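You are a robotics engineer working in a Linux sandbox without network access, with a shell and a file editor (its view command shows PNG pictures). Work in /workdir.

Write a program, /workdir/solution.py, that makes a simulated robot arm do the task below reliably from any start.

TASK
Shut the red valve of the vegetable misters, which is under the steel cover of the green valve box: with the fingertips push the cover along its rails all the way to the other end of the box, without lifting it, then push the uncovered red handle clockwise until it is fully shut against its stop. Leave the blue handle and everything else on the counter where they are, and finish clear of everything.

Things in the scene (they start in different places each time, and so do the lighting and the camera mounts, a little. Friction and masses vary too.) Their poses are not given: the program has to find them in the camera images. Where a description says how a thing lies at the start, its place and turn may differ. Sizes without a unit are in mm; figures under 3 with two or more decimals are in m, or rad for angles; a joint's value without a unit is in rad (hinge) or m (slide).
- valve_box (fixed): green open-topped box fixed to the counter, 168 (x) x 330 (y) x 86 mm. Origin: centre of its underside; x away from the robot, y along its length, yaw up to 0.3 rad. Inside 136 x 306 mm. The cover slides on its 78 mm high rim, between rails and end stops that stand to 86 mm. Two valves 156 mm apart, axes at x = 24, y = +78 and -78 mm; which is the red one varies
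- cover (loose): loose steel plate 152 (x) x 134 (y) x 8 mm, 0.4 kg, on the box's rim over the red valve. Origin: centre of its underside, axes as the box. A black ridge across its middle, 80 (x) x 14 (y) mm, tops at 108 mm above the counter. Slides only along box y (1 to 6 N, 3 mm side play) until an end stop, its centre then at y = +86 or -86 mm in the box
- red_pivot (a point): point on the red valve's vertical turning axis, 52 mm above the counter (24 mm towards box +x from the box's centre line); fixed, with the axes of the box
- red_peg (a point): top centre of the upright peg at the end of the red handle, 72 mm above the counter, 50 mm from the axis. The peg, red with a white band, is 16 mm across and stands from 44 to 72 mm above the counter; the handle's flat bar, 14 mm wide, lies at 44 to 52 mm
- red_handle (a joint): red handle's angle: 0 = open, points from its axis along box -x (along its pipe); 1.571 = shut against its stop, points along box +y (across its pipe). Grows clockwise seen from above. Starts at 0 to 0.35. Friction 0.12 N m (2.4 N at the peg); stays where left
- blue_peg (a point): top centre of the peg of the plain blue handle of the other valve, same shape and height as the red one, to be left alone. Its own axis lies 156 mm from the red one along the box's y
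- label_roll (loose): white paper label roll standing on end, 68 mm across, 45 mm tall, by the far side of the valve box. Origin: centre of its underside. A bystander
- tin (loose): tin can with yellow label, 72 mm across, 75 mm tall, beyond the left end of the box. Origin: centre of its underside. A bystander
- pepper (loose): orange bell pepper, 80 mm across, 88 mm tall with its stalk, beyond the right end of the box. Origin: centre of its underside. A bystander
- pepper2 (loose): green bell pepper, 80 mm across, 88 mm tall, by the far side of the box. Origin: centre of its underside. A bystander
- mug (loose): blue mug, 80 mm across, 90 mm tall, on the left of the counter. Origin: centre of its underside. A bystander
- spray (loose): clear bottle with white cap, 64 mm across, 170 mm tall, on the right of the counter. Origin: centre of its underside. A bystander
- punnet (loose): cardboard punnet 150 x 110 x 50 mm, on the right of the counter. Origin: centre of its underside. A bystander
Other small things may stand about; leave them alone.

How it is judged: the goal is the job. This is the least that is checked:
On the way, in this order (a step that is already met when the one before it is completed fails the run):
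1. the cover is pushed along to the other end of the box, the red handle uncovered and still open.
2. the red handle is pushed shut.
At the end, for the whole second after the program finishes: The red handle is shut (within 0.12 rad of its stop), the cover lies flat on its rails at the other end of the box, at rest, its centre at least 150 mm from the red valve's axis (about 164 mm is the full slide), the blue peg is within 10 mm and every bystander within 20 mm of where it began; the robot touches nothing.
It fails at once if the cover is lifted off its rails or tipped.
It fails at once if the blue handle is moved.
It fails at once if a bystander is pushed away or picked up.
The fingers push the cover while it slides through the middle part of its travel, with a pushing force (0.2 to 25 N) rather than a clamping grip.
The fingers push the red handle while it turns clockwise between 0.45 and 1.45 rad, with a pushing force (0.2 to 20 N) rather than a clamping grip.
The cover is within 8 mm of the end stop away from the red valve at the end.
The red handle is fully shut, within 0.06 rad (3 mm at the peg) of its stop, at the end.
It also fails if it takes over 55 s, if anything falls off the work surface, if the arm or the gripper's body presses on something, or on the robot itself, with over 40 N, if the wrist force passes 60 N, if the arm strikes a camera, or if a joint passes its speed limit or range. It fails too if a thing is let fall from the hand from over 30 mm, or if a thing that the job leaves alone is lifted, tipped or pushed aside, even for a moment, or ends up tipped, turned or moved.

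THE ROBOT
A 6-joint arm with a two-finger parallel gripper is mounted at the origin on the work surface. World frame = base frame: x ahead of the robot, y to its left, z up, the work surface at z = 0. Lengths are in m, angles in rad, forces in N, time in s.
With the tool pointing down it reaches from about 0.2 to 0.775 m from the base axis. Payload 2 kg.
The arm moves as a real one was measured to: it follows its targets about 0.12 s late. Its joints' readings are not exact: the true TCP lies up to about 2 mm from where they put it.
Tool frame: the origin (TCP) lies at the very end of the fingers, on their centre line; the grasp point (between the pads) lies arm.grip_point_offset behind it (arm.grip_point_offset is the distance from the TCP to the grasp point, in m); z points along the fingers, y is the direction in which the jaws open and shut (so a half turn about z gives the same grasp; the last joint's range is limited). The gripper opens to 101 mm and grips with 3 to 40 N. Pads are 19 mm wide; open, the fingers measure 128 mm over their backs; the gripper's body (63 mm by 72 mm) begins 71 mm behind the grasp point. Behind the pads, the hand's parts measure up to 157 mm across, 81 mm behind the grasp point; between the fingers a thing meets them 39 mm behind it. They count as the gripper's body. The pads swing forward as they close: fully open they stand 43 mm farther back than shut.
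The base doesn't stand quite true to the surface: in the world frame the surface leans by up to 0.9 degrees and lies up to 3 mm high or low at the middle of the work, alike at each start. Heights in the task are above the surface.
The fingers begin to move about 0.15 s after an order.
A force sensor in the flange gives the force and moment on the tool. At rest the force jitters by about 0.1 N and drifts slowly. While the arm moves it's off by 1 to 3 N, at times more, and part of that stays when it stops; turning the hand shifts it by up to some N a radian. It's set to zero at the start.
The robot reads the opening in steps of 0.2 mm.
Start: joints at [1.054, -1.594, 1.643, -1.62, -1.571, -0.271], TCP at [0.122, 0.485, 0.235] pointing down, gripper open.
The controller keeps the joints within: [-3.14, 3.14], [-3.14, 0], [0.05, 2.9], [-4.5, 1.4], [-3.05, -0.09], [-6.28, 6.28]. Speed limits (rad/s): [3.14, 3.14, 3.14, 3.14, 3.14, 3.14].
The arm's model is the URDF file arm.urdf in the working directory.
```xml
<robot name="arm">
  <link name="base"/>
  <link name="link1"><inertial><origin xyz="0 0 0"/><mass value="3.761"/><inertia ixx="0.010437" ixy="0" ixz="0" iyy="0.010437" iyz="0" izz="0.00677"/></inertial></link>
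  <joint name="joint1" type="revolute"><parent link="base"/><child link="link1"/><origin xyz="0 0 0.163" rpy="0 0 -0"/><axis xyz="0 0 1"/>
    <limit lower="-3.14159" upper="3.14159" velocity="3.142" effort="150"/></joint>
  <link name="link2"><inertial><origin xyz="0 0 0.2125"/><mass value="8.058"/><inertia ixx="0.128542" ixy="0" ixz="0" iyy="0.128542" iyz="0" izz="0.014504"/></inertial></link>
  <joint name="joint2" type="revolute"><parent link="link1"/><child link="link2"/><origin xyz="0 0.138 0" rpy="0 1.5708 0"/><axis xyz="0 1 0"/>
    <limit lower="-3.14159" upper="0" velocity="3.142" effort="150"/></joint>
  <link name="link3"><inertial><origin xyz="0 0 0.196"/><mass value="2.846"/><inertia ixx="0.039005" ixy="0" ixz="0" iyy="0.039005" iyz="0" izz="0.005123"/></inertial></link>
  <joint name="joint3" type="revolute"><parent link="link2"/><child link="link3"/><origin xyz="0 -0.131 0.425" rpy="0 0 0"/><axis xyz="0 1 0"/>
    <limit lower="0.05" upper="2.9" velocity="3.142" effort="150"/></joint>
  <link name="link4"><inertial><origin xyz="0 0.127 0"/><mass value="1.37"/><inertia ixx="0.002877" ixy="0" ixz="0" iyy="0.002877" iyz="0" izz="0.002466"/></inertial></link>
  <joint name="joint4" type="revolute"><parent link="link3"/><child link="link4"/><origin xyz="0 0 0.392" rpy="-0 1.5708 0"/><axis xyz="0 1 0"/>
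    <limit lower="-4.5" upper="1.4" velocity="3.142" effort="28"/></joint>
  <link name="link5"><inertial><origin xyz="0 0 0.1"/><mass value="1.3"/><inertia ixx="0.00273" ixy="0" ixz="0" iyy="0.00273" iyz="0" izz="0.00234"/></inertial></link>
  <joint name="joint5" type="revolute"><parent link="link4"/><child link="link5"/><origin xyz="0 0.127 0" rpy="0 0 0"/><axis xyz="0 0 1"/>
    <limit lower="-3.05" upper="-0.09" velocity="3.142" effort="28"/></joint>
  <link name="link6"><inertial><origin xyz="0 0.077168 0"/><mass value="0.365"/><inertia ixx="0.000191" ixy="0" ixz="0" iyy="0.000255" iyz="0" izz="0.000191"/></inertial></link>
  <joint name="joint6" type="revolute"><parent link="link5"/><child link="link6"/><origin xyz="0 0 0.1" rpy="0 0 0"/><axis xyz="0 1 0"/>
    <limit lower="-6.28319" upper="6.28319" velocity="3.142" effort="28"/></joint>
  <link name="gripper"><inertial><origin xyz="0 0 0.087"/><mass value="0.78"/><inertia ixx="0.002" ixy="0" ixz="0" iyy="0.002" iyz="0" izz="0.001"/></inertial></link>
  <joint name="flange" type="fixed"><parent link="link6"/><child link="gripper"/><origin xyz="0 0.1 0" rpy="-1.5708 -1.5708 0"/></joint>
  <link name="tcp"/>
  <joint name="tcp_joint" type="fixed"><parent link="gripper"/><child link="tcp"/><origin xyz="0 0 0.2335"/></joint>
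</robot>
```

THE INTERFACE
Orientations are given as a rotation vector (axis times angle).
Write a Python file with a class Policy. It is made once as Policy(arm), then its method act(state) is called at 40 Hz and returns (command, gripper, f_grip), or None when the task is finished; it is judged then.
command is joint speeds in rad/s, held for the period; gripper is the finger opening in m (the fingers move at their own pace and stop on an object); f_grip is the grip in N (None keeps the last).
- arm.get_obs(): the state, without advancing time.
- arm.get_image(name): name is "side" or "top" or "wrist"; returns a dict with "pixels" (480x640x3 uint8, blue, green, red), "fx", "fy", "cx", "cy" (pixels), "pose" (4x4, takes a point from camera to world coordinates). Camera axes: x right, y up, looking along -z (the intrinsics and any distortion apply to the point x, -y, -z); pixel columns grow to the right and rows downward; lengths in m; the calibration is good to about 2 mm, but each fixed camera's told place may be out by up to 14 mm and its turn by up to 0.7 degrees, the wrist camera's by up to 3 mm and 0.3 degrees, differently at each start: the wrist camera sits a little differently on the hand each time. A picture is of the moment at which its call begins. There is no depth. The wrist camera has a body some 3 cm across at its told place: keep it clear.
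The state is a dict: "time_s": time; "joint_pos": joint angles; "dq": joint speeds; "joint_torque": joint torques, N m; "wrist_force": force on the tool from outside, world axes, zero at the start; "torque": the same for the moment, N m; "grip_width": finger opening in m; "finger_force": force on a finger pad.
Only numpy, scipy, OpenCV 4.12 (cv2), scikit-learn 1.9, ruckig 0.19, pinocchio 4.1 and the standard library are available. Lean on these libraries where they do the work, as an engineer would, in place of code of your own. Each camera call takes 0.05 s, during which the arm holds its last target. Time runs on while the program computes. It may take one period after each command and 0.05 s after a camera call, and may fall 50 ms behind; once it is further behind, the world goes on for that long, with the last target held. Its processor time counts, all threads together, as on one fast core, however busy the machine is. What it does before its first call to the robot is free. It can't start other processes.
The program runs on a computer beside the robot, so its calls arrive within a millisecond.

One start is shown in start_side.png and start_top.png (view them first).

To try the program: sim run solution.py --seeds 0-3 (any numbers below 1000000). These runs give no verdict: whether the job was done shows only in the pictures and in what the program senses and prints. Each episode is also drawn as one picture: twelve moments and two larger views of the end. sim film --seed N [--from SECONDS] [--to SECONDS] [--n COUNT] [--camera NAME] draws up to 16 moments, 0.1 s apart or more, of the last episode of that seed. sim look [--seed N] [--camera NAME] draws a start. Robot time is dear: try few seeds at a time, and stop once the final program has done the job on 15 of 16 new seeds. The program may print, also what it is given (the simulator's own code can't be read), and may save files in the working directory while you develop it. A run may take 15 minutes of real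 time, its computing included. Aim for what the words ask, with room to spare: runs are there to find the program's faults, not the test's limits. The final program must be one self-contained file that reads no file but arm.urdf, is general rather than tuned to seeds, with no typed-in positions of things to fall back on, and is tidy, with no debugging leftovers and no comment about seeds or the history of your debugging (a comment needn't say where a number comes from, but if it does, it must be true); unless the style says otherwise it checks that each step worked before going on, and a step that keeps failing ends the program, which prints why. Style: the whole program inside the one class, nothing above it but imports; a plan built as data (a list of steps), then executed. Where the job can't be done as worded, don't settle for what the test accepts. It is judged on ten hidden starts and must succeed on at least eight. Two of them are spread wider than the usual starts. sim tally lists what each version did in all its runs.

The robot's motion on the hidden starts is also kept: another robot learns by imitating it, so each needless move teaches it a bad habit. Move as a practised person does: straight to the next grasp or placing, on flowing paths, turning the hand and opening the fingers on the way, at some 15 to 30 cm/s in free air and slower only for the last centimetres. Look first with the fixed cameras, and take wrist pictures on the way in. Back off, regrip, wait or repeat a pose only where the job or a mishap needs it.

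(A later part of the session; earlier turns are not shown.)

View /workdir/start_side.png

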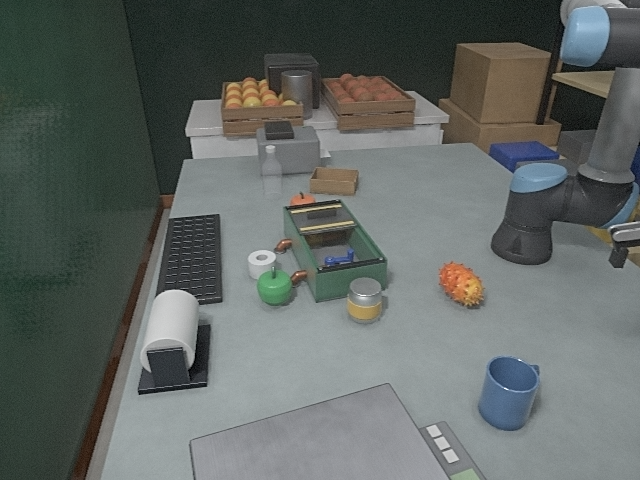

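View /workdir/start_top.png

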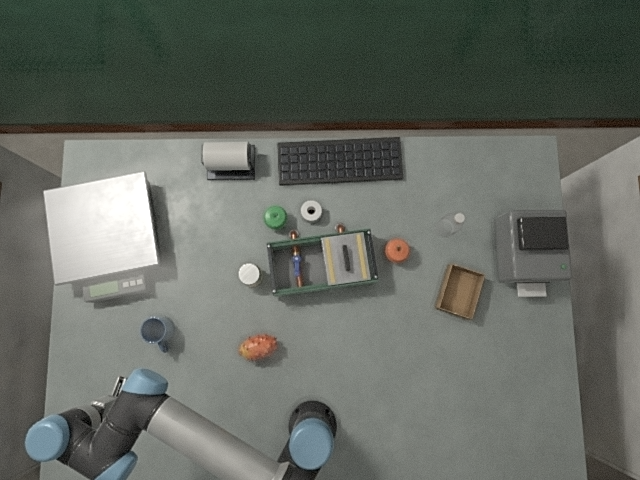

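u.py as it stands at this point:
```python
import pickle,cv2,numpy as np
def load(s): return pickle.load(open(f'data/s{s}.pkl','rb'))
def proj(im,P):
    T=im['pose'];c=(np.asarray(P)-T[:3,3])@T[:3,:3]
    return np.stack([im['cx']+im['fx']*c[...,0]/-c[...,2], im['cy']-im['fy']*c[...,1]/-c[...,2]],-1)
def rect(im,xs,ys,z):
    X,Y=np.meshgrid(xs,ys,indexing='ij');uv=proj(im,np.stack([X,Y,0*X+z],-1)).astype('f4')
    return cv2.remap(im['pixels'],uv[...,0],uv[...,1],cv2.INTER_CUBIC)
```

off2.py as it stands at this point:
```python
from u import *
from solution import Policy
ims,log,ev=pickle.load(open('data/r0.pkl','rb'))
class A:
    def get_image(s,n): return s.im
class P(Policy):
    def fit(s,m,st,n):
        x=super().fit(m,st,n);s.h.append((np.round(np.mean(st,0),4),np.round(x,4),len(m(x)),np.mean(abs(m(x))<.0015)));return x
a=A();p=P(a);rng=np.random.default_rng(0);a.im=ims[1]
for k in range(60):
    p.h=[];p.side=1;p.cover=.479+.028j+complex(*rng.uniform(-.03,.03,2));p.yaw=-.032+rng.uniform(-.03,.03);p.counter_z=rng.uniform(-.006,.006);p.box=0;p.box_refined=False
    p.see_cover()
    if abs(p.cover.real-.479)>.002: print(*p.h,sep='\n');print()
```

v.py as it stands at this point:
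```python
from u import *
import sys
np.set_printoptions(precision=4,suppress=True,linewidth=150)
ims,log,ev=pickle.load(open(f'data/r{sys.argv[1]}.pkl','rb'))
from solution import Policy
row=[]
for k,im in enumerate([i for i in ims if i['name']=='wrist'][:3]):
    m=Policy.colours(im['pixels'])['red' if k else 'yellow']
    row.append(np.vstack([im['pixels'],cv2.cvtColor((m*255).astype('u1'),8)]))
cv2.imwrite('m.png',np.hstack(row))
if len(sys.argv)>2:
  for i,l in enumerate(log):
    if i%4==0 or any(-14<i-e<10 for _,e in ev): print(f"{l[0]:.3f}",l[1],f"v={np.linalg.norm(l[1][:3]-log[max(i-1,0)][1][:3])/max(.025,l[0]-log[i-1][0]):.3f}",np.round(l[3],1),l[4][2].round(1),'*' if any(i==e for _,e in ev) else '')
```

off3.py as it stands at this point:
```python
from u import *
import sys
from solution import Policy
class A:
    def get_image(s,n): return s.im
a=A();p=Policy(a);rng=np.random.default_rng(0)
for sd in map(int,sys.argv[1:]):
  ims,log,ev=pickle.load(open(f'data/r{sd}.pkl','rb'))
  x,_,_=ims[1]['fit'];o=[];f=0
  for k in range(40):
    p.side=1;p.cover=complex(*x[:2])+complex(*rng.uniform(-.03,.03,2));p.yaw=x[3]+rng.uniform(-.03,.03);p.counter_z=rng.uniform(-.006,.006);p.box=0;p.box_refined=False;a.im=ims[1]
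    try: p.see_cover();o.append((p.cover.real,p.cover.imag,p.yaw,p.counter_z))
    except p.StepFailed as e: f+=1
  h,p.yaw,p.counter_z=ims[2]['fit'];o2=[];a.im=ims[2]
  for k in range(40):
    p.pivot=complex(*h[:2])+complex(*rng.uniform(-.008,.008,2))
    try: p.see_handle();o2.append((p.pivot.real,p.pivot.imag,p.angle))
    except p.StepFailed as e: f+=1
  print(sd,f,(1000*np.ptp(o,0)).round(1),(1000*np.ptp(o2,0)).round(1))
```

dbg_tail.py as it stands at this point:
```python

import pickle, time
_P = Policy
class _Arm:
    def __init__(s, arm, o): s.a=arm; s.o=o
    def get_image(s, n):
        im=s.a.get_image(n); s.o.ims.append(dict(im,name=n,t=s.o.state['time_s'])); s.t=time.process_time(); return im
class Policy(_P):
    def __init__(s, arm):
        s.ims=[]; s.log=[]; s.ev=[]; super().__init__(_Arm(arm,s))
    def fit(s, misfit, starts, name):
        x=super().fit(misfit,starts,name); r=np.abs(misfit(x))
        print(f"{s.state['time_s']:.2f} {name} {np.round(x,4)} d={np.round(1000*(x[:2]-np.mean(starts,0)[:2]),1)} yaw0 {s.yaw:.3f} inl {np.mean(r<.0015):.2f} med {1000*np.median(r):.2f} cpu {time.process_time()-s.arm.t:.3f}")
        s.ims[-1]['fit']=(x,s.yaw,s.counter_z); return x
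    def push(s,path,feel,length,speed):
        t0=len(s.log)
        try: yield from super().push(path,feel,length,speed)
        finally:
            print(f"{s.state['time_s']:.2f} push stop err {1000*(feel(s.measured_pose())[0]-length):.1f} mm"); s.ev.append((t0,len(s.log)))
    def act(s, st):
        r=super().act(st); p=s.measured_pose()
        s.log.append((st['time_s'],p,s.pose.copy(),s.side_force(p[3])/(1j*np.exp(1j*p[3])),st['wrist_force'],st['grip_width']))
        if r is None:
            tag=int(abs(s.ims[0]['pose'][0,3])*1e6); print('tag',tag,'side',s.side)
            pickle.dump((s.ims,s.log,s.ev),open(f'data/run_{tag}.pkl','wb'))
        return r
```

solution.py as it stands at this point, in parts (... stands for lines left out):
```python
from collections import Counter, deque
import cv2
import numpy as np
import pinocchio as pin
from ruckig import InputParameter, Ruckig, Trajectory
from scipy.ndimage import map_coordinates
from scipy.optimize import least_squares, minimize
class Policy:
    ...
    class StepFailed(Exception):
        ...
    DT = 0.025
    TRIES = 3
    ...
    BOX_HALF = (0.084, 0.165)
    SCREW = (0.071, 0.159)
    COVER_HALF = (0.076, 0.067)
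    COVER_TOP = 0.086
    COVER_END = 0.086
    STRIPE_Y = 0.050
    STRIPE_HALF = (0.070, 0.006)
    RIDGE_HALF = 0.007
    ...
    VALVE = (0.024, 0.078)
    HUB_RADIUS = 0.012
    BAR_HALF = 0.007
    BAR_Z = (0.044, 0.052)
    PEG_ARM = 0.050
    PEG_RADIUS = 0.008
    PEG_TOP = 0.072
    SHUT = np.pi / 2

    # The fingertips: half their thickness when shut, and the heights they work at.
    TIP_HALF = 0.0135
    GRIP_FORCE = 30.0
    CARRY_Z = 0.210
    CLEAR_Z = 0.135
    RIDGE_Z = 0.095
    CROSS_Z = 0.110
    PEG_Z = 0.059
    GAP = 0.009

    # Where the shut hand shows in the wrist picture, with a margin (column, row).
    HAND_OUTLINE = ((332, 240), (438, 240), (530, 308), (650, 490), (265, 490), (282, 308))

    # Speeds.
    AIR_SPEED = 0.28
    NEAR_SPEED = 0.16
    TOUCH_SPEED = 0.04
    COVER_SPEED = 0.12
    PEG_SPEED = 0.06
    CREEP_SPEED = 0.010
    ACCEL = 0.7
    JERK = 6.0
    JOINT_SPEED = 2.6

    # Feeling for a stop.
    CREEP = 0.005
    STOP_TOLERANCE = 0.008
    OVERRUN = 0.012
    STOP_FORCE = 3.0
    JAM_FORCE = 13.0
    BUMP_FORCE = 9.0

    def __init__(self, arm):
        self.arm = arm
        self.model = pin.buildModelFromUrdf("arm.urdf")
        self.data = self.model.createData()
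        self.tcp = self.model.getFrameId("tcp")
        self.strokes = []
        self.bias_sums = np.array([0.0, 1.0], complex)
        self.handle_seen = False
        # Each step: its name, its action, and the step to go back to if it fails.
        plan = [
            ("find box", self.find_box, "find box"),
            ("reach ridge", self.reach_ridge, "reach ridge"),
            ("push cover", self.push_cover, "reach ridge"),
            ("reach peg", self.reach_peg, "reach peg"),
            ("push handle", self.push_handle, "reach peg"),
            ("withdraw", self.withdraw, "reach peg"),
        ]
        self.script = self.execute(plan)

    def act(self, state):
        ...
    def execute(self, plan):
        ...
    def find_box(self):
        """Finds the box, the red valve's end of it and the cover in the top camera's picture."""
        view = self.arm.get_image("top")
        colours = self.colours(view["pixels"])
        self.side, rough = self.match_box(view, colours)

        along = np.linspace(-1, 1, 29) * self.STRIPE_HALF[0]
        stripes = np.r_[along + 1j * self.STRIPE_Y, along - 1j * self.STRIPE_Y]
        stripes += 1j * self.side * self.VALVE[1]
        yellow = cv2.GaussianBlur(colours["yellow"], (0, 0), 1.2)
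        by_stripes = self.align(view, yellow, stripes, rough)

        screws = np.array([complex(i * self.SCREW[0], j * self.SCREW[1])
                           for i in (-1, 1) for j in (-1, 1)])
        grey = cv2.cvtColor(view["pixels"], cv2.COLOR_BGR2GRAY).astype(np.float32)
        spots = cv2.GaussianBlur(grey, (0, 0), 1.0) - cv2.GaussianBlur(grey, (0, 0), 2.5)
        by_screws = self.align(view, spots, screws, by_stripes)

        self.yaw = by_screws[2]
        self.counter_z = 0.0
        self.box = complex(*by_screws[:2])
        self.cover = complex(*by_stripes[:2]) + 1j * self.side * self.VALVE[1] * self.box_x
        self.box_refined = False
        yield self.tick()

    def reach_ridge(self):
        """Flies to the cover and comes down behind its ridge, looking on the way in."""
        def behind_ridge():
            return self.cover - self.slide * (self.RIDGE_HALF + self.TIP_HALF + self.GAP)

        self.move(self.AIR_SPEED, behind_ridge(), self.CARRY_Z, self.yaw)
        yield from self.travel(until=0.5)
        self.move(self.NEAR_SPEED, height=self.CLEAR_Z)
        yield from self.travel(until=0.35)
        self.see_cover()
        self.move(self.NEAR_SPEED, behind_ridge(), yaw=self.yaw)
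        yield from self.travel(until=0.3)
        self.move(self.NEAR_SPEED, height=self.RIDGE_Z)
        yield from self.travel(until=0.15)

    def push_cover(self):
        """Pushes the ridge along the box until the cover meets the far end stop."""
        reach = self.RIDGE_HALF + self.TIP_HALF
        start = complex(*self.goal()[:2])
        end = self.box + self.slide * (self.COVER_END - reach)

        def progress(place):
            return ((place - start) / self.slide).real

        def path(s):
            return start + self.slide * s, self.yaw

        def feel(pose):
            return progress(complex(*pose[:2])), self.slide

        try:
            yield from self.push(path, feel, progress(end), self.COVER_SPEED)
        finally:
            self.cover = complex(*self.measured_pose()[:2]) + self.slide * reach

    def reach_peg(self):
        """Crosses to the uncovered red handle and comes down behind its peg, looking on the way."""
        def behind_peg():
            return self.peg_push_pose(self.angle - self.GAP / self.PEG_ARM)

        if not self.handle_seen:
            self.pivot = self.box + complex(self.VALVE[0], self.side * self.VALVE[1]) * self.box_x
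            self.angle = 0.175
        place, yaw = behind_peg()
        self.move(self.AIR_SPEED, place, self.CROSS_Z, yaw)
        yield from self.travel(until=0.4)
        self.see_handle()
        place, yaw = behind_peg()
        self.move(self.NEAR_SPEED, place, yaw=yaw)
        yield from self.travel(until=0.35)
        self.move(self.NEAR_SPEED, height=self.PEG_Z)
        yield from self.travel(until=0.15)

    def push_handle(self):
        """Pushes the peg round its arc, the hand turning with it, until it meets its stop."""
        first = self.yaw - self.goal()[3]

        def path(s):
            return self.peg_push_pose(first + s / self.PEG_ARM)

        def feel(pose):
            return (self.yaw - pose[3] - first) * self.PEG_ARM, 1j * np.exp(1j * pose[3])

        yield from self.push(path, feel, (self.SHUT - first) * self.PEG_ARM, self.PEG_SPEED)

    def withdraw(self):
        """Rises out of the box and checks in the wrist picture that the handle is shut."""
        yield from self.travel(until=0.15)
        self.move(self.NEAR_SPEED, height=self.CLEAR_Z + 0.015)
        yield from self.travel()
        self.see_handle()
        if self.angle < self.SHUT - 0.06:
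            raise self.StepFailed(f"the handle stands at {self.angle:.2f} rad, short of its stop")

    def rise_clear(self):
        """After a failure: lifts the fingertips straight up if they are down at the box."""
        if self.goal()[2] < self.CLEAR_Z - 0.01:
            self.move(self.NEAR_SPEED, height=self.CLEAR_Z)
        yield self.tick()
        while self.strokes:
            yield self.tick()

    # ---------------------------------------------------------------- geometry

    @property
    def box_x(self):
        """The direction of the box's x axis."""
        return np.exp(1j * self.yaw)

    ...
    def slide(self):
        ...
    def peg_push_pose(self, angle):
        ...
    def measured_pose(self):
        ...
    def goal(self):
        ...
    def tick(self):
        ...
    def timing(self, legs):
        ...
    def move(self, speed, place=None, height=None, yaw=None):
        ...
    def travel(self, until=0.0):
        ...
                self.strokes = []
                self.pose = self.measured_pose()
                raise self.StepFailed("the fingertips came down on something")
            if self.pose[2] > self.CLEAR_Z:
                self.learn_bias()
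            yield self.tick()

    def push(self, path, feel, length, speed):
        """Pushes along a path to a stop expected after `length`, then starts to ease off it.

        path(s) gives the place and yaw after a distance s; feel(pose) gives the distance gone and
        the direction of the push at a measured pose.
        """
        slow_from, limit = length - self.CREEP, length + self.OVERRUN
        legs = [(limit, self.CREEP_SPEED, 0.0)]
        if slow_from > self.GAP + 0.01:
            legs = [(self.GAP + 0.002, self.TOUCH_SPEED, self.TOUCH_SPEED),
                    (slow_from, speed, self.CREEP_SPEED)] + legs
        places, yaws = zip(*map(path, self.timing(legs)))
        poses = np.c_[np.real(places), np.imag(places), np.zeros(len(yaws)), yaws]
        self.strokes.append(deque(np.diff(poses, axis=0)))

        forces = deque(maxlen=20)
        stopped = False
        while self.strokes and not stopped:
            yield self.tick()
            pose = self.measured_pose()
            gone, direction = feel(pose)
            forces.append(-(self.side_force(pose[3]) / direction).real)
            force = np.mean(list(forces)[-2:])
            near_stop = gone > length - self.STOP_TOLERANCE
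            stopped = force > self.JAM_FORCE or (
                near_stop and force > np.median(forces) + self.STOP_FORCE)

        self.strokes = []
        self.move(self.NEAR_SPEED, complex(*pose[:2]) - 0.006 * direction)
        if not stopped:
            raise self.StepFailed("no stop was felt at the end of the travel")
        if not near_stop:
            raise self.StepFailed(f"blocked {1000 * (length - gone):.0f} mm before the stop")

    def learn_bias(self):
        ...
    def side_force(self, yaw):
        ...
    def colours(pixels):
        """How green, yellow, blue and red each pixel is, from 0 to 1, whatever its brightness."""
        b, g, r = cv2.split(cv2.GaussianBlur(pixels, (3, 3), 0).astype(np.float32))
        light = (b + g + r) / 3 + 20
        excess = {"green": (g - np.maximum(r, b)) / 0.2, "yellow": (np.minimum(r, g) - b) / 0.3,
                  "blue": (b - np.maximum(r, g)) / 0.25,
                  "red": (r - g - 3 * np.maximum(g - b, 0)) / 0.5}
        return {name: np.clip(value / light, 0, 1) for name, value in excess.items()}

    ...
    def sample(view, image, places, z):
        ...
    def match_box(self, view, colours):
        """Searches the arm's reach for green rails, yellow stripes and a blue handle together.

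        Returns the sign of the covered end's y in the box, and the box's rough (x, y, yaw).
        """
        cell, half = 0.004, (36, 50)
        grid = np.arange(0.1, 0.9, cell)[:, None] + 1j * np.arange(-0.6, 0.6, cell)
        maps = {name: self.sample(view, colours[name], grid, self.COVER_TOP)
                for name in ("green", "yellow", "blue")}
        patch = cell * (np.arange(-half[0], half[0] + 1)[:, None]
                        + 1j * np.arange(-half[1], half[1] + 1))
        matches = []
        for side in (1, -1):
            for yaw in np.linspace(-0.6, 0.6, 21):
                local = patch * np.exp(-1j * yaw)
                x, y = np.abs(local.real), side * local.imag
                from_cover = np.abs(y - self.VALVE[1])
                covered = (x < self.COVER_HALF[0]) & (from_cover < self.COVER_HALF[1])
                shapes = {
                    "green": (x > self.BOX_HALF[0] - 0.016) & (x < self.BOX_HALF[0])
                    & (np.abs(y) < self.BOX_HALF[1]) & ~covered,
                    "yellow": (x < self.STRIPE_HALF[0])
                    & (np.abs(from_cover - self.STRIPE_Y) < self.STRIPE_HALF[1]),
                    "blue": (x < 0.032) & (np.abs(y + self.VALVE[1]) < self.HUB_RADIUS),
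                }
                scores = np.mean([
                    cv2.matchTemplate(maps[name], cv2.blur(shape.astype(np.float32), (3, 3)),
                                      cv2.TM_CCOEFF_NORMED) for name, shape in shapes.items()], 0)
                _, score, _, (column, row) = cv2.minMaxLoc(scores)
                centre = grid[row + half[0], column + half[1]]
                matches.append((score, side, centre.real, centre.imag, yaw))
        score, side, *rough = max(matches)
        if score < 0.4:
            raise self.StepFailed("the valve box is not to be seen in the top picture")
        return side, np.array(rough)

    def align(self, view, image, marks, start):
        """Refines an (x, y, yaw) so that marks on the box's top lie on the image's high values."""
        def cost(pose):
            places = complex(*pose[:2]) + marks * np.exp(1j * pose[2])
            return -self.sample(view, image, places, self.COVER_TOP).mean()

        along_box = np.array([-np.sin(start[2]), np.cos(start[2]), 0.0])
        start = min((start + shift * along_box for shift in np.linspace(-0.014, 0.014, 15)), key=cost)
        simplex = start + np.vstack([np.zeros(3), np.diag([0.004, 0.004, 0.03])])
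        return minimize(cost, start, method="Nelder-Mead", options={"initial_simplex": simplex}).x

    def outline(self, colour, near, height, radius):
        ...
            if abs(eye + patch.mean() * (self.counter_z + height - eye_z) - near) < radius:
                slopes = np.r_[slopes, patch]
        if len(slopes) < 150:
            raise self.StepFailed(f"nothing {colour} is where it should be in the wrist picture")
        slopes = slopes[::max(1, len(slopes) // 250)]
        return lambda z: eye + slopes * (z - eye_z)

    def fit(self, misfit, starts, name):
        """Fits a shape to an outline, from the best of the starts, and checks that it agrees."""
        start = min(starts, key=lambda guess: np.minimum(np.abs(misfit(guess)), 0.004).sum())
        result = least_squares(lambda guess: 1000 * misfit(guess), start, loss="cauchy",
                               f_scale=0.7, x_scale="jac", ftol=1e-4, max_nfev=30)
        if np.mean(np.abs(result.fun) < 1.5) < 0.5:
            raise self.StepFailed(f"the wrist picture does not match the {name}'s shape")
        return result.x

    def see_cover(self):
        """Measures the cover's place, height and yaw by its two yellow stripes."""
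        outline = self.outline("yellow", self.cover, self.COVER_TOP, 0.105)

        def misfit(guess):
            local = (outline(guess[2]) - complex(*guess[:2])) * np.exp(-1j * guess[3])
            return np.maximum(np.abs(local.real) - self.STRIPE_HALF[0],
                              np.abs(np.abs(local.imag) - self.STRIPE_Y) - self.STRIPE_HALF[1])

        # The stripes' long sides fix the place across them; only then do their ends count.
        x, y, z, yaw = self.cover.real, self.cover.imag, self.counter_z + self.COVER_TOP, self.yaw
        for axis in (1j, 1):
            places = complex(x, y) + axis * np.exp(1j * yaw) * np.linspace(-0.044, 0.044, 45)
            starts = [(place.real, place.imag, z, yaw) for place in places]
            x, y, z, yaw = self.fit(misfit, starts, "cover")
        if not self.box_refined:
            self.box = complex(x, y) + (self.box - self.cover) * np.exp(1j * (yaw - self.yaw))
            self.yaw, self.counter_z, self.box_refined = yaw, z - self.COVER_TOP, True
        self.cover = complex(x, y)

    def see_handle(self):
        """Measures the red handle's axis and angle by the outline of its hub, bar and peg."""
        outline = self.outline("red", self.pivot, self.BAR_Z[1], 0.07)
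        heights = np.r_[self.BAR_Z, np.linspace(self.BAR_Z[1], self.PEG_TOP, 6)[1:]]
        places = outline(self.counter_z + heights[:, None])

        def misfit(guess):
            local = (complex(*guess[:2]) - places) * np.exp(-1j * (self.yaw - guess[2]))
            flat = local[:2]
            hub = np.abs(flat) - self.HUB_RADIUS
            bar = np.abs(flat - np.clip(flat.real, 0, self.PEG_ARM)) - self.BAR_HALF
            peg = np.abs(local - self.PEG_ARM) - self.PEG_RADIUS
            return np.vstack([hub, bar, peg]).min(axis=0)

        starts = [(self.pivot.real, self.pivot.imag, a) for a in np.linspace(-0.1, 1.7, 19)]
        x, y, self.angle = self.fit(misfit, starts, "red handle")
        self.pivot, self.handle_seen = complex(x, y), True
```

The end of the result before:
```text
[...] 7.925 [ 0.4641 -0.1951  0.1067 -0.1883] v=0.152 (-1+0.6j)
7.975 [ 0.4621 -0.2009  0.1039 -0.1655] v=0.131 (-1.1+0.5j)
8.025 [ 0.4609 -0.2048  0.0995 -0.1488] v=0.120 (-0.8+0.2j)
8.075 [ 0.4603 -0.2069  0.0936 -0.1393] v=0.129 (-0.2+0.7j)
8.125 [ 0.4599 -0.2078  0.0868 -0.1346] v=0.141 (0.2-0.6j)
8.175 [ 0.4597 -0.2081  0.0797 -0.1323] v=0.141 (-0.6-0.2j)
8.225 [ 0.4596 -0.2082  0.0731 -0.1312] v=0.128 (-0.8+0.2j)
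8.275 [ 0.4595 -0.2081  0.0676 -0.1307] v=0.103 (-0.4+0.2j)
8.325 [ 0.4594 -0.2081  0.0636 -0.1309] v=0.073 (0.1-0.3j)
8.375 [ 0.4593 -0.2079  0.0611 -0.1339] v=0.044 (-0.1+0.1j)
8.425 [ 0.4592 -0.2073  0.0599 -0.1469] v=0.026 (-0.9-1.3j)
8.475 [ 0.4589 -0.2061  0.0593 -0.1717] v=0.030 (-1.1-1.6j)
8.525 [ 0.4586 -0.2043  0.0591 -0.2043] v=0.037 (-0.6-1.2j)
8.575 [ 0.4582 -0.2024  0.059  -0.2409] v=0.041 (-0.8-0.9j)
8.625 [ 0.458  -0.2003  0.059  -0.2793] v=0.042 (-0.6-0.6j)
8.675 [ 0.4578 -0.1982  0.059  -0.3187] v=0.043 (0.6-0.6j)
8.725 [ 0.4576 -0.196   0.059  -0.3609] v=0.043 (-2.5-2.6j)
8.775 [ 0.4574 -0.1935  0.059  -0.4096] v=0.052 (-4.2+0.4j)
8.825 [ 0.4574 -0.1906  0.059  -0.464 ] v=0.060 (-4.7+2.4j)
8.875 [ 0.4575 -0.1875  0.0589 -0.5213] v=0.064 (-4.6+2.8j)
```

```bash
cd /workdir; cat > off2.py <<'E'
from u import *
from solution import Policy
class A:
    def get_image(s,n): return s.im
class P(Policy):
    def fit(s,m,st,n):
        s.h.append((np.round(np.mean(st,0),4),len(m(st[0]))))
        x=super().fit(m,st,n);s.h.append((np.round(x,4),np.mean(abs(m(x))<.0015)));return x
a=A();p=P(a);rng=np.random.default_rng(0)
for sd in (2,6):
  ims,log,ev=pickle.load(open(f'data/r{sd}.pkl','rb'));a.im=ims[1];x=ims[1]['fit'][0];print(x)
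  for k in range(100):
    p.h=[];p.side=1;p.cover=complex(*x[:2])+complex(*rng.uniform(-.03,.03,2));p.yaw=x[3]+rng.uniform(-.03,.03);p.counter_z=rng.uniform(-.006,.006);p.box=0;p.box_refined=False
    try: p.see_cover()
    except p.StepFailed as e: print(e)
    if abs(p.cover-complex(*x[:2]))>.002: print(*p.h,sep='\n');print()
E
python off2.py | head -50; python v.py 6
```

View /workdir/m.png

```text
[ 0.49044358 -0.1862235   0.08600573 -0.2503926 ]
[ 0.56559002  0.05327361  0.08775898 -0.07615672]
(array([ 0.562 ,  0.0697,  0.0822, -0.0761]), 304)
(array([ 0.5785,  0.1433,  0.3191, -0.0813]), np.float64(0.7664473684210527))
(array([ 0.5785,  0.1433,  0.3191, -0.0813]), 304)
(array([ 0.5801,  0.1431,  0.3188, -0.0802]), np.float64(0.7993421052631579))
```

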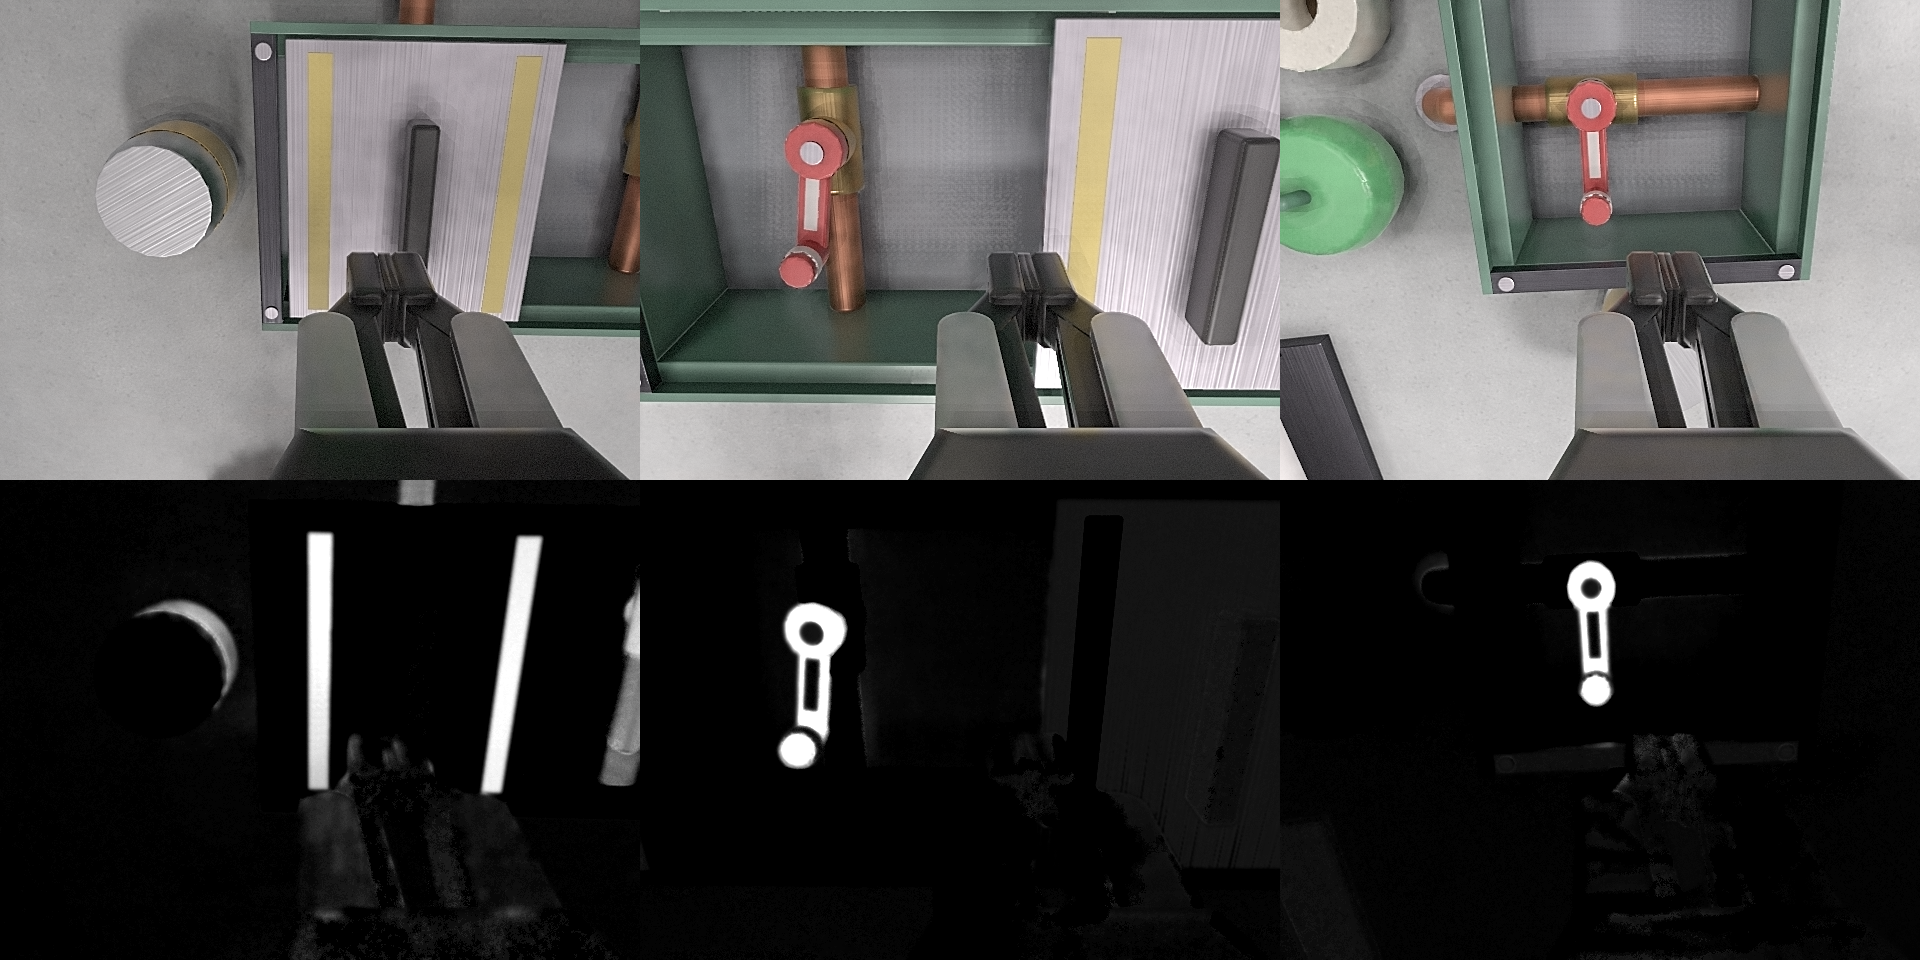

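```bash
cd /workdir; python - <<'E'
s=open('solution.py').read()
def rep(a,b):
    global s
    assert s.count(a)==1,a
    s=s.replace(a,b)
a=s.index("    def fit(self"); b=s.index("    def see_cover")
s=s[:a]+'''    def fit(self, misfit, starts, slack, name):
        """Fits a shape to an outline within some slack of the best start; checks that they agree."""
        start = min(starts, key=lambda guess: np.minimum(np.abs(misfit(guess)), 0.004).sum())
        result = least_squares(lambda shares: 1000 * misfit(start + shares * slack),
                               np.zeros(len(slack)), bounds=(-1, 1), loss="cauchy", f_scale=0.7,
                               ftol=1e-4, max_nfev=30)
        if np.mean(np.abs(result.fun) < 2.0) < 0.5:
            raise self.StepFailed(f"the wrist picture does not match the {name}'s shape")
        return start + result.x * slack

'''+s[b:]
rep('self.fit(misfit, starts, "cover")','self.fit(misfit, starts, (0.02, 0.02, 0.012, 0.1), "cover")')
rep('self.fit(misfit, starts, "red handle")','self.fit(misfit, starts, (0.015, 0.015, 0.4), "red handle")')
rep('''        yield from self.travel(until=0.3)
''','''        yield from self.travel(until=0.4)
''')
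open('solution.py','w').write(s)
t=open('dbg_tail.py').read().replace("starts, name","starts, slack, name").replace("starts,name","starts,slack,name")
open('dbg_tail.py','w').write(t)
E
sed -i 's/range(40)/range(150)/' off3.py; python off3.py 0 1 2 3 4 5 6 7
```

```text
0 0 [0.  0.  0.5 0. ] [0.  0.  0.3]
1 0 [0.1 0.1 0.4 0.2] [0. 0. 1.]
2 0 [0.1 0.  0.3 0.2] [0.  0.  0.1]
3 0 [0.  0.  0.2 0.1] [0.  0.  0.1]
4 0 [0.1 0.1 1.6 0.2] [0.  0.  0.7]
5 0 [0.1 0.  0.8 0.3] [0.  0.  0.4]
6 0 [0.  0.  0.2 0.1] [ 0.2  0.1 18.9]
7 0 [0.1 0.  0.5 0.1] [0.  0.  0.4]
```

```bash
cd /workdir; python - <<'E'
s=open('solution.py').read()
def rep(a,b):
    global s
    assert s.count(a)==1,a
    s=s.replace(a,b)
a=s.index("    def rise_clear"); b=s.index("    # ---------------------------------------------------------------- geometry")
s=s[:a]+'''    def rise_clear(self):
        """After a failure: ends the strokes under way, then lifts the fingertips above the box."""
        while self.strokes:
            yield self.tick()
        self.move(self.NEAR_SPEED, height=max(self.CLEAR_Z, self.pose[2] - self.counter_z))
        while self.strokes:
            yield self.tick()

'''+s[b:]
rep('''        legs = [(limit, self.CREEP_SPEED, 0.0)]
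        if slow_from > self.GAP + 0.01:
            legs = [(self.GAP + 0.002, self.TOUCH_SPEED, self.TOUCH_SPEED),
                    (slow_from, speed, self.CREEP_SPEED)] + legs
''','''        legs = [(limit, self.CREEP_SPEED, 0.0)]
        if slow_from > self.GAP + 0.01:
            legs = [(self.GAP + 0.002, self.TOUCH_SPEED, self.TOUCH_SPEED),
                    (slow_from, speed, self.CREEP_SPEED)] + legs
            rise = self.STOP_FORCE
        else:
            # On a short push, the onset of sliding friction must not pass for the stop.
            rise = self.STOP_FORCE + self.MAX_FRICTION
''')
rep('''            near_stop = gone > length - self.STOP_TOLERANCE
            stopped = force > self.JAM_FORCE or (
                near_stop and force > np.median(forces) + self.STOP_FORCE)
''','''            stopped = force > self.JAM_FORCE or (
                gone > slow_from and force > np.median(forces) + rise)
''')
rep("        if not near_stop:","        if gone < length - self.STOP_TOLERANCE:")
rep("    JAM_FORCE = 13.0","    MAX_FRICTION = 6.0\n    JAM_FORCE = 13.0")
rep("0.006 * direction","self.EASE_OFF * direction")
rep("    STOP_FORCE = 3.0","    EASE_OFF = 0.006\n    STOP_FORCE = 3.0")
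rep("height=self.CLEAR_Z + 0.015","height=self.FINISH_Z")
rep("    GAP = 0.009","    FINISH_Z = 0.150\n    GAP = 0.009")
rep("    # The fingertips: half their thickness when shut, and the heights they work at.","    # The shut fingertips: half their thickness, their heights, and the gap left before a push.")
rep('''        self.counter_z = 0.0
        self.box =''','''        self.box =''')
rep('''        self.box_refined = False
''','')
rep('''        self.handle_seen = False
''','''        self.counter_z = 0.0
        self.box_refined = False
        self.handle_seen = False
''')
rep("self.angle = 0.175","self.angle = self.USUAL_START")
rep("    SHUT = np.pi / 2","    USUAL_START = 0.175\n    SHUT = np.pi / 2\n    SHUT_TOLERANCE = 0.06")
rep("self.SHUT - 0.06","self.SHUT - self.SHUT_TOLERANCE")
rep('''        start = min((start + shift * along_box for shift in np.linspace(-0.014, 0.014, 15)), key=cost)
''','''        start = min(start + np.outer(np.linspace(-0.014, 0.014, 15), along_box), key=cost)
''')
rep("Fits a shape to an outline within some slack of the best start; checks that they agree.","Fits a shape to an outline, within a slack of the best start, and checks the fit.")
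open('solution.py','w').write(s)
E
awk 'length>100' solution.py
python - <<'E'
from u import *
from solution import Policy
class A:
    def get_image(s,n): return s.im
rng=np.random.default_rng(0)
for s in range(16):
    a=A();im=load(s)['top'];p=Policy(a);p.tick=lambda:0;a.im=im;next(p.find_box());ref=(p.side,p.box,p.cover-p.box);o=[]
    for g in ([.5,.5,.5],[1.5,1.5,1.5],[.85,1,1.12],[1.12,1,.88],[.93,1.06,.93],[1.05,.94,1.05]):
        a.im=dict(im,pixels=np.clip(im['pixels']*np.array(g)+rng.normal(0,3,(480,640,3)),0,255).astype('u1'))
        try: next(p.find_box());o.append('SIDE' if p.side!=ref[0] else f"{1000*abs(p.box-ref[1]):.1f}/{1000*abs(p.cover-p.box-ref[2]):.1f}")
        except p.StepFailed: o.append('FAIL')
    print(s,*o)
E
cat > inj_tail.py <<'E'

_Q=Policy
class Policy(_Q):
    n=0
    def push(s,path,feel,length,speed):
        s.n+=1; s.fl=feel; s.ln=length
        yield from super().push(path,feel,length-(0.012 if s.n==3 else 0),speed)
    def side_force(s,yaw):
        f=super().side_force(yaw)
        if s.n in (1,3) and s.strokes and not getattr(s,f'd{s.n}',0)>3:
            g,d=s.fl(s.measured_pose())
            if g>(0.1 if s.n==1 else s.ln-0.011): setattr(s,f'd{s.n}',getattr(s,f'd{s.n}',0)+1); return f-30*d
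        return f
E
cat solution.py dbg_tail.py inj_tail.py > inj.py; sim run inj.py --seeds 8
```

```text
0 0.0/0.4 0.0/1.3 0.0/0.8 FAIL 0.0/0.7 0.0/0.0
1 0.0/0.3 0.7/1.7 0.0/0.1 FAIL 0.0/0.1 0.0/1.6
2 0.0/1.5 0.0/0.3 0.0/0.5 0.0/1.4 0.0/0.1 0.0/1.4
3 0.0/0.2 0.0/0.2 0.0/0.2 SIDE 0.0/0.1 0.0/1.7
4 0.1/0.4 0.1/0.8 0.1/0.4 FAIL 0.1/0.0 0.1/0.0
5 0.0/0.6 0.0/1.1 0.0/0.0 FAIL 0.0/0.1 0.0/0.5
6 0.4/0.3 0.0/0.8 0.0/0.7 SIDE 0.0/0.3 0.0/1.6
7 0.0/0.6 1.9/2.1 0.3/1.0 SIDE 0.9/1.1 1.8/2.3
8 0.0/0.2 0.0/1.1 0.0/0.1 FAIL 0.0/0.1 0.0/0.3
9 0.2/0.2 0.2/1.6 0.0/0.5 0.2/0.2 0.1/0.2 0.1/1.7
10 0.1/0.0 0.1/0.2 0.1/0.1 FAIL 0.1/0.2 0.1/1.8
11 0.7/0.9 1.2/0.7 0.2/0.3 FAIL 0.1/1.0 0.0/0.1
12 0.0/0.6 0.0/0.4 0.0/1.2 FAIL 0.0/0.4 0.0/0.7
13 0.0/0.4 0.3/0.6 0.0/0.2 FAIL 0.0/0.2 0.0/0.3
14 0.0/0.2 0.0/1.4 0.0/0.1 461.9/24.9 0.0/0.7 0.0/0.5
15 0.0/0.5 0.0/1.3 SIDE FAIL 0.0/0.1 0.0/0.3
seed 8: ran (18.45 s, 0.05 s of it while the program computed)
  peaks (forces smoothed over 0.04 s; joint_speed as a share of its limit): {'wrist_N': 22.02, 'joint_speed': 0.43}
  printed:
    2.10 cover [0.4256 0.1958 0.0837 0.1676] d=[-2.1  7.3] yaw0 0.171 inl 1.00 med 0.31 cpu 0.016
    2.10 cover [0.4256 0.1958 0.0837 0.1676] d=[-0.  0.] yaw0 0.171 inl 1.00 med 0.31 cpu 0.016
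    3.95 push stop err -75.7 mm
    'push cover' failed: blocked 76 mm before the stop
    5.85 cover [0.443  0.0932 0.0854 0.1529] d=[  1.8 -11.2] yaw0 0.168 inl 0.55 med 0.78 cpu 0.008
    5.85 cover [0.443  0.0932 0.0854 0.1529] d=[-0. -0.] yaw0 0.168 inl 0.55 med 0.78 cpu 0.012
    8.07 push stop err -0.2 mm
    8.65 red handle [0.4509 0.1977 0.0769] d=[0.2 2.2] yaw0 0.168 inl 0.85 med 0.72 cpu 0.012
    11.43 push stop err 1.1 mm
    12.57 red handle [0.4518 0.1969 1.3524] d=[ 0.9 -0.8] yaw0 0.168 inl 0.95 med 0.26 cpu 0.008
    'withdraw' failed: the handle stands at 1.35 rad, short of its stop
    12.95 red handle [0.4519 0.1969 1.3488] d=[ 0.1 -0. ] yaw0 0.168 inl 0.94 med 0.28 cpu 0.008
    15.93 push stop err 1.4 mm
    17.10 red handle [0.452  0.1971 1.5636] d=[0.2 0.2] yaw0 0.168 inl 0.93 med 0.35 cpu 0.008
    The cover is at the other end and the red valve is shut.
    tag 349256 side 1
seed 8 drawn, picture: /workdir/pics/film_29_8.png
1 run
```

```bash
cd /workdir; python - <<'E'
s=open('solution.py').read()
a='''        b, g, r = cv2.split(cv2.GaussianBlur(pixels, (3, 3), 0).astype(np.float32))
'''
assert a in s
s=s.replace(a,'''        some = pixels[::8, ::8].reshape(-1, 3) + 1.0
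        tint = np.median(some / some.mean(axis=1, keepdims=True), axis=0).astype(np.float32)
        b, g, r = cv2.split(cv2.GaussianBlur(pixels, (3, 3), 0) / tint)
''').replace("How green, yellow, blue and red each pixel is, from 0 to 1, whatever its brightness.","How green, yellow, blue and red each pixel is (0 to 1), taking the median as grey.")
open('solution.py','w').write(s)
E
python - <<'E'
from u import *
from solution import Policy
np.set_printoptions(precision=4,suppress=True,linewidth=150)
class A:
    def get_image(s,n): return s.im
rng=np.random.default_rng(0)
G=([.5,.5,.5],[1.5,1.5,1.5],[.85,1,1.12],[1.12,1,.88],[.93,1.06,.93],[1.05,.94,1.05])
def tint(im,g): return dict(im,pixels=np.clip(im['pixels']*np.array(g)+rng.normal(0,3,(480,640,3)),0,255).astype('u1'))
import builtins,solution
def mx(*a,**k):
    if len(a)==1 and isinstance(a[0],list) and len(a[0])==42:
        b=builtins.max(a[0]); mx.l=(round(b[0],2),round(builtins.max(m[0] for m in a[0] if m[1]!=b[1]),2))
    return builtins.max(*a,**k)
solution.max=mx
for s in range(16):
    a=A();im=load(s)['top'];p=Policy(a);p.tick=lambda:0;a.im=im;next(p.find_box());ref=(p.side,p.box,p.cover-p.box);o=[mx.l]
    for g in G:
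        a.im=tint(im,g)
        try: next(p.find_box());o.append('SIDE' if p.side!=ref[0] else f"{1000*abs(p.box-ref[1]):.1f}/{1000*abs(p.cover-p.box-ref[2]):.1f}")
        except p.StepFailed: o.append('FAIL')
    print(s,*o)
for sd in range(8):
  ims,log,ev=pickle.load(open(f'data/r{sd}.pkl','rb'));o=[]
  for g in ([1,1,1],)+G:
   for k in (1,2,3):
    x,p.yaw,p.counter_z=ims[k]['fit'];a.im=tint(ims[k],g);p.cover=p.pivot=complex(*x[:2])+.004;p.box_refined=True
    try:
        if k==1: p.see_cover();o.append(f"{1000*abs(p.cover-complex(*x[:2])):.1f}")
        else: p.see_handle();o.append(f"{1000*abs(p.pivot-complex(*x[:2])):.1f}/{abs(p.angle-x[2]):.2f}")
    except p.StepFailed: o.append('FAIL')
  print(sd,*o)
ims,log,ev=pickle.load(open('data/run_349256.pkl','rb'))
for a_,b in ev: print(log[b][0],max(abs(l[3]) for l in log[a_:b+8]),max(abs(l[4][2]) for l in log[a_:b+8]))
E
```

```text
0 (0.69, 0.5) 0.0/0.4 0.0/1.3 0.0/0.2 0.0/0.1 0.0/0.9 0.0/0.3
1 (0.69, 0.4) 0.0/0.3 0.7/1.7 0.0/0.1 0.0/0.1 0.0/0.1 0.0/0.1
2 (0.76, 0.38) 0.0/1.5 0.0/0.3 0.0/0.2 0.0/0.0 0.0/0.1 0.0/0.1
3 (0.82, 0.53) 0.0/0.2 0.0/0.0 0.0/0.4 0.0/0.1 0.0/0.3 0.0/0.1
4 (0.67, 0.51) 0.0/1.0 0.0/0.8 0.0/0.1 0.0/0.2 0.0/0.1 0.0/0.2
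5 (0.72, 0.5) 0.4/0.6 0.0/1.1 0.0/0.1 1.1/0.7 0.0/0.1 0.5/0.6
6 (0.8, 0.54) 0.2/0.2 0.0/1.2 0.0/0.3 0.0/0.4 0.0/0.0 0.0/0.4
7 (0.71, 0.51) 0.0/0.5 1.9/2.2 0.0/0.2 0.0/0.3 0.9/1.2 0.9/1.2
8 (0.73, 0.54) 0.0/0.2 0.0/1.1 0.0/0.1 0.0/0.0 0.0/0.1 0.0/0.1
9 (0.71, 0.54) 0.1/0.3 0.1/1.8 0.0/0.3 0.1/0.2 0.2/0.7 0.1/0.3
10 (0.78, 0.37) 0.0/0.1 0.0/0.2 0.0/0.6 0.0/0.1 0.0/0.1 0.0/0.2
11 (0.75, 0.53) 0.1/0.2 1.3/0.8 0.1/0.0 0.2/0.1 0.1/0.7 0.0/0.0
12 (0.74, 0.38) 0.0/1.0 0.0/0.4 0.0/0.0 0.0/0.0 0.0/0.4 0.0/0.7
13 (0.85, 0.55) 0.0/0.4 0.3/0.6 0.0/0.0 0.0/0.5 0.0/0.2 0.0/0.4
14 (0.61, 0.5) 0.0/0.2 0.0/1.5 0.0/0.1 0.0/0.1 0.0/0.0 0.0/0.2
15 (0.57, 0.51) 0.0/0.3 0.0/1.2 0.0/0.1 0.0/0.3 0.0/0.2 0.4/0.4
0 0.0 0.2/0.01 0.1/0.00 0.0 0.1/0.00 0.1/0.00 0.5 0.2/0.01 0.3/0.00 0.0 0.1/0.00 0.1/0.00 0.0 0.1/0.00 0.0/0.00 0.0 0.1/0.00 0.1/0.00 0.0 0.1/0.00 0.0/0.00
1 0.1 0.1/0.01 0.0/0.00 0.0 0.3/0.03 0.1/0.00 3.0 0.2/0.01 0.3/0.00 0.1 0.1/0.01 0.0/0.00 0.1 0.2/0.01 0.0/0.00 0.1 0.1/0.01 0.0/0.00 0.1 0.0/0.01 0.1/0.00
2 0.0 0.0/0.00 0.0/0.00 0.0 0.3/0.00 0.1/0.00 FAIL 0.1/0.00 0.1/0.00 0.0 0.1/0.01 0.0/0.00 0.1 0.0/0.00 0.0/0.00 0.0 0.1/0.00 0.1/0.00 0.1 0.1/0.00 0.1/0.00
3 0.2 0.0/0.00 0.1/0.00 0.0 0.1/0.00 0.1/0.00 0.6 0.4/0.00 0.1/0.00 0.2 0.1/0.00 0.1/0.00 0.2 0.1/0.00 0.0/0.00 0.2 0.1/0.00 0.0/0.00 0.3 0.1/0.00 0.1/0.00
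4 0.1 0.1/0.00 0.0/0.00 0.2 0.1/0.00 0.1/0.00 0.1 0.1/0.00 0.7/0.01 0.1 0.3/0.02 0.0/0.00 0.1 0.1/0.00 0.1/0.00 0.1 0.1/0.00 0.1/0.00 0.1 0.2/0.01 0.0/0.00
5 0.0 0.2/0.00 0.0/0.00 0.1 0.4/0.00 0.1/0.00 FAIL 0.0/0.00 0.1/0.00 0.1 0.2/0.00 0.1/0.00 0.0 0.2/0.00 0.1/0.00 0.0 0.1/0.00 0.1/0.00 0.0 0.2/0.00 0.0/0.00
6 0.0 0.1/0.00 0.1/0.00 0.1 0.2/0.01 0.3/0.00 0.0 0.0/0.00 0.1/0.00 0.1 0.2/0.00 0.0/0.00 0.1 0.1/0.01 0.0/0.00 0.0 0.2/0.01 0.1/0.00 0.0 0.0/0.01 0.1/0.00
7 0.1 0.1/0.00 0.1/0.00 0.0 0.3/0.00 0.1/0.00 0.4 0.1/0.00 0.4/0.01 0.1 0.1/0.00 0.1/0.00 0.1 0.1/0.00 0.1/0.00 0.1 0.2/0.00 0.0/0.00 0.2 0.2/0.01 0.1/0.00
3.95 32.525037075271726 2.1002770606355297
8.075 10.420019145655303 6.2277937784063235
11.425 32.96778908281903 1.8606346042112014
15.925 18.93257171507024 13.579691601076101
```

```bash
cd /workdir; python - <<'E'
s=open('solution.py').read()
def rep(a,b):
    global s
    assert s.count(a)==1,a
    s=s.replace(a,b)
rep('''                scores = np.mean([
                    cv2.matchTemplate(maps[name], cv2.blur(shape.astype(np.float32), (3, 3)),
                                      cv2.TM_CCOEFF_NORMED) for name, shape in shapes.items()], 0)
                _, score, _, (column, row) = cv2.minMaxLoc(scores)
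''','''                scores = [cv2.matchTemplate(maps[name], cv2.blur(shape.astype(np.float32), (3, 3)),
                                            cv2.TM_CCOEFF_NORMED) for name, shape in shapes.items()]
                _, score, _, (column, row) = cv2.minMaxLoc(np.maximum(scores, 0).prod(axis=0))
''')
rep("matches.append((score, side","matches.append((np.cbrt(score), side")
rep("if score < 0.4:","if score < 0.35:")
rep("(np.minimum(r, g) - b) / 0.3,","(np.minimum(r, g) - b) / 0.2,")
rep("    MAX_FRICTION = 6.0\n","    COVER_FRICTION = 6.0\n    PEG_FRICTION = 3.0\n")
rep("self.STOP_FORCE + self.MAX_FRICTION","self.STOP_FORCE + friction")
rep("def push(self, path, feel, length, speed):","def push(self, path, feel, length, speed, friction):")
rep("progress(end), self.COVER_SPEED)","progress(end), self.COVER_SPEED, self.COVER_FRICTION)")
rep("        yield from self.push(path, feel, (self.SHUT - first) * self.PEG_ARM, self.PEG_SPEED)","        length = (self.SHUT - first) * self.PEG_ARM\n        yield from self.push(path, feel, length, self.PEG_SPEED, self.PEG_FRICTION)")
rep("the direction of the push at a measured pose.","the direction of the push at a measured pose; friction is the most that sliding should take.")
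open('solution.py','w').write(s)
t=open('dbg_tail.py').read().replace("length,speed","length,*speed")
open('dbg_tail.py','w').write(t)
E
awk 'length>100' solution.py
cat > tint.py <<'E'
from u import *
from solution import Policy
class A:
    def get_image(s,n): return s.im
rng=np.random.default_rng(0)
G=([.5,.5,.5],[1.5,1.5,1.5],[.85,1,1.12],[1.12,1,.88],[.93,1.06,.93])
def tint(im,g): return dict(im,pixels=np.clip(im['pixels']*np.array(g)+rng.normal(0,3,(480,640,3)),0,255).astype('u1'))
import builtins,solution
def mx(*a,**k):
    if len(a)==1 and isinstance(a[0],list) and len(a[0])==42:
        b=builtins.max(a[0]); mx.l=f"{b[0]:.2f} {builtins.max(m[0] for m in a[0] if m[1]!=b[1]):.2f}"
    return builtins.max(*a,**k)
solution.max=mx
for s in range(16):
    a=A();im=load(s)['top'];p=Policy(a);p.tick=lambda:0;a.im=im;next(p.find_box());ref=(p.side,p.box,p.cover-p.box);o=[mx.l,np.round(ref[2]/p.box_x,4)]
    for g in G:
        a.im=tint(im,g)
        try: next(p.find_box());o.append('SIDE' if p.side!=ref[0] else f"{1000*abs(p.box-ref[1]):.1f}/{1000*abs(p.cover-p.box-ref[2]):.1f}")
        except p.StepFailed: o.append('FAIL')
    print(s,*o)
for sd in range(8):
  ims,log,ev=pickle.load(open(f'data/r{sd}.pkl','rb'));o=[]
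  for g in ([1,1,1],)+G:
    x,p.yaw,p.counter_z=ims[1]['fit'];a.im=tint(ims[1],g);p.cover=complex(*x[:2])+.004;p.box_refined=False
    try: p.see_cover();o.append(f"{1000*abs(p.cover-complex(*x[:2])):.1f}/{1000*(p.counter_z+.086-x[2]):.1f}")
    except p.StepFailed: o.append('FAIL')
  print(sd,*o)
E
python tint.py; sed -i 's/range(150)/range(60)/' off3.py; python off3.py 0 1 2 3 4 5 6 7
```

```text
0 0.68 0.23 (0.0003+0.0724j) 0.0/0.5 0.0/1.3 0.0/0.2 0.0/0.1 0.0/0.9
1 0.67 0.31 (0.0014-0.0805j) 0.0/0.4 0.0/1.7 0.0/0.2 0.0/0.0 0.0/0.0
2 0.76 0.15 -0.08j 0.0/0.1 0.0/0.3 0.0/0.4 0.0/0.1 0.0/0.1
3 0.81 0.20 (-0.0005-0.0757j) 0.0/0.1 0.0/0.1 0.0/0.1 0.0/0.1 0.0/0.4
4 0.67 0.28 (0.0022+0.0732j) 0.0/0.6 0.0/0.3 0.0/0.1 0.0/0.1 0.0/0.6
5 0.69 0.24 (0.0004-0.0775j) 0.8/1.0 0.9/0.3 0.1/0.1 0.8/0.9 0.2/0.4
6 0.78 0.34 (0.002+0.0825j) 0.0/1.0 0.0/1.1 0.0/0.5 0.0/0.1 0.0/0.3
7 0.69 0.23 (-0.0021+0.0776j) 0.2/0.6 1.1/0.9 0.0/0.4 0.2/0.8 0.3/0.1
8 0.70 0.30 (-0.0006+0.0825j) 0.0/0.5 0.0/1.6 0.0/0.0 0.0/0.7 0.0/0.2
9 0.68 0.33 (0.0012+0.0793j) 0.0/0.1 0.2/1.3 0.2/0.1 0.2/0.2 0.0/0.0
10 0.78 0.16 (0.0016-0.0785j) 0.0/0.2 0.0/0.5 0.0/0.4 0.0/0.1 0.0/0.6
11 0.74 0.33 (0.0005+0.0753j) 0.2/0.7 1.2/0.9 0.0/0.5 0.1/0.1 0.2/0.4
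12 0.73 0.25 (-0.001-0.077j) 0.0/0.5 0.0/0.4 0.0/0.1 0.0/0.7 0.0/1.0
13 0.85 0.28 (0.0019+0.0781j) 0.0/0.2 0.3/0.5 0.0/0.4 0.0/0.1 0.0/0.2
14 0.58 0.29 (-0.0002-0.08j) 0.0/0.3 0.0/1.6 0.0/0.2 0.0/0.1 0.0/0.2
15 0.55 0.25 (-0.0001+0.0732j) 0.0/0.1 0.0/0.3 0.0/0.3 0.0/0.1 0.0/0.1
0 0.5/0.5 0.5/0.3 0.6/-0.8 0.5/0.6 0.5/0.5 0.5/0.5
1 0.5/0.4 0.5/0.4 3.6/-11.0 0.5/0.4 0.5/0.4 0.5/0.4
2 0.4/0.6 0.4/0.5 FAIL 0.4/0.6 0.4/0.5 0.4/0.5
3 0.5/0.7 0.6/0.5 0.4/0.2 0.6/0.7 0.5/0.9 0.6/0.7
4 0.5/0.9 0.5/1.0 0.3/0.3 0.5/0.9 0.5/1.0 0.5/0.9
5 0.4/0.9 0.3/0.7 1.6/-2.2 0.4/0.9 0.4/0.8 0.3/0.9
6 0.3/0.5 0.2/0.4 0.3/0.4 0.3/0.4 0.3/0.4 0.3/0.4
7 0.6/1.1 0.4/0.8 0.7/1.3 0.6/1.1 0.7/1.0 0.6/1.2
0 0 [0.  0.  0.5 0.1] [0.  0.  0.3]
1 0 [0.1 0.  0.6 0.1] [0.  0.  1.5]
2 1 [0.  0.  0.2 0.2] [0.  0.  0.3]
3 0 [0.  0.  0.4 0. ] [0.  0.  0.1]
4 0 [0.1 0.  0.2 0. ] [ 0.1  0.  20.8]
5 0 [0.  0.  0.7 0.1] [0.  0.  0.8]
6 0 [0.1 0.  0.2 0.1] [ 0.3  0.1 26.1]
7 0 [0.  0.  0.5 0.1] [0.  0.  0.3]
```

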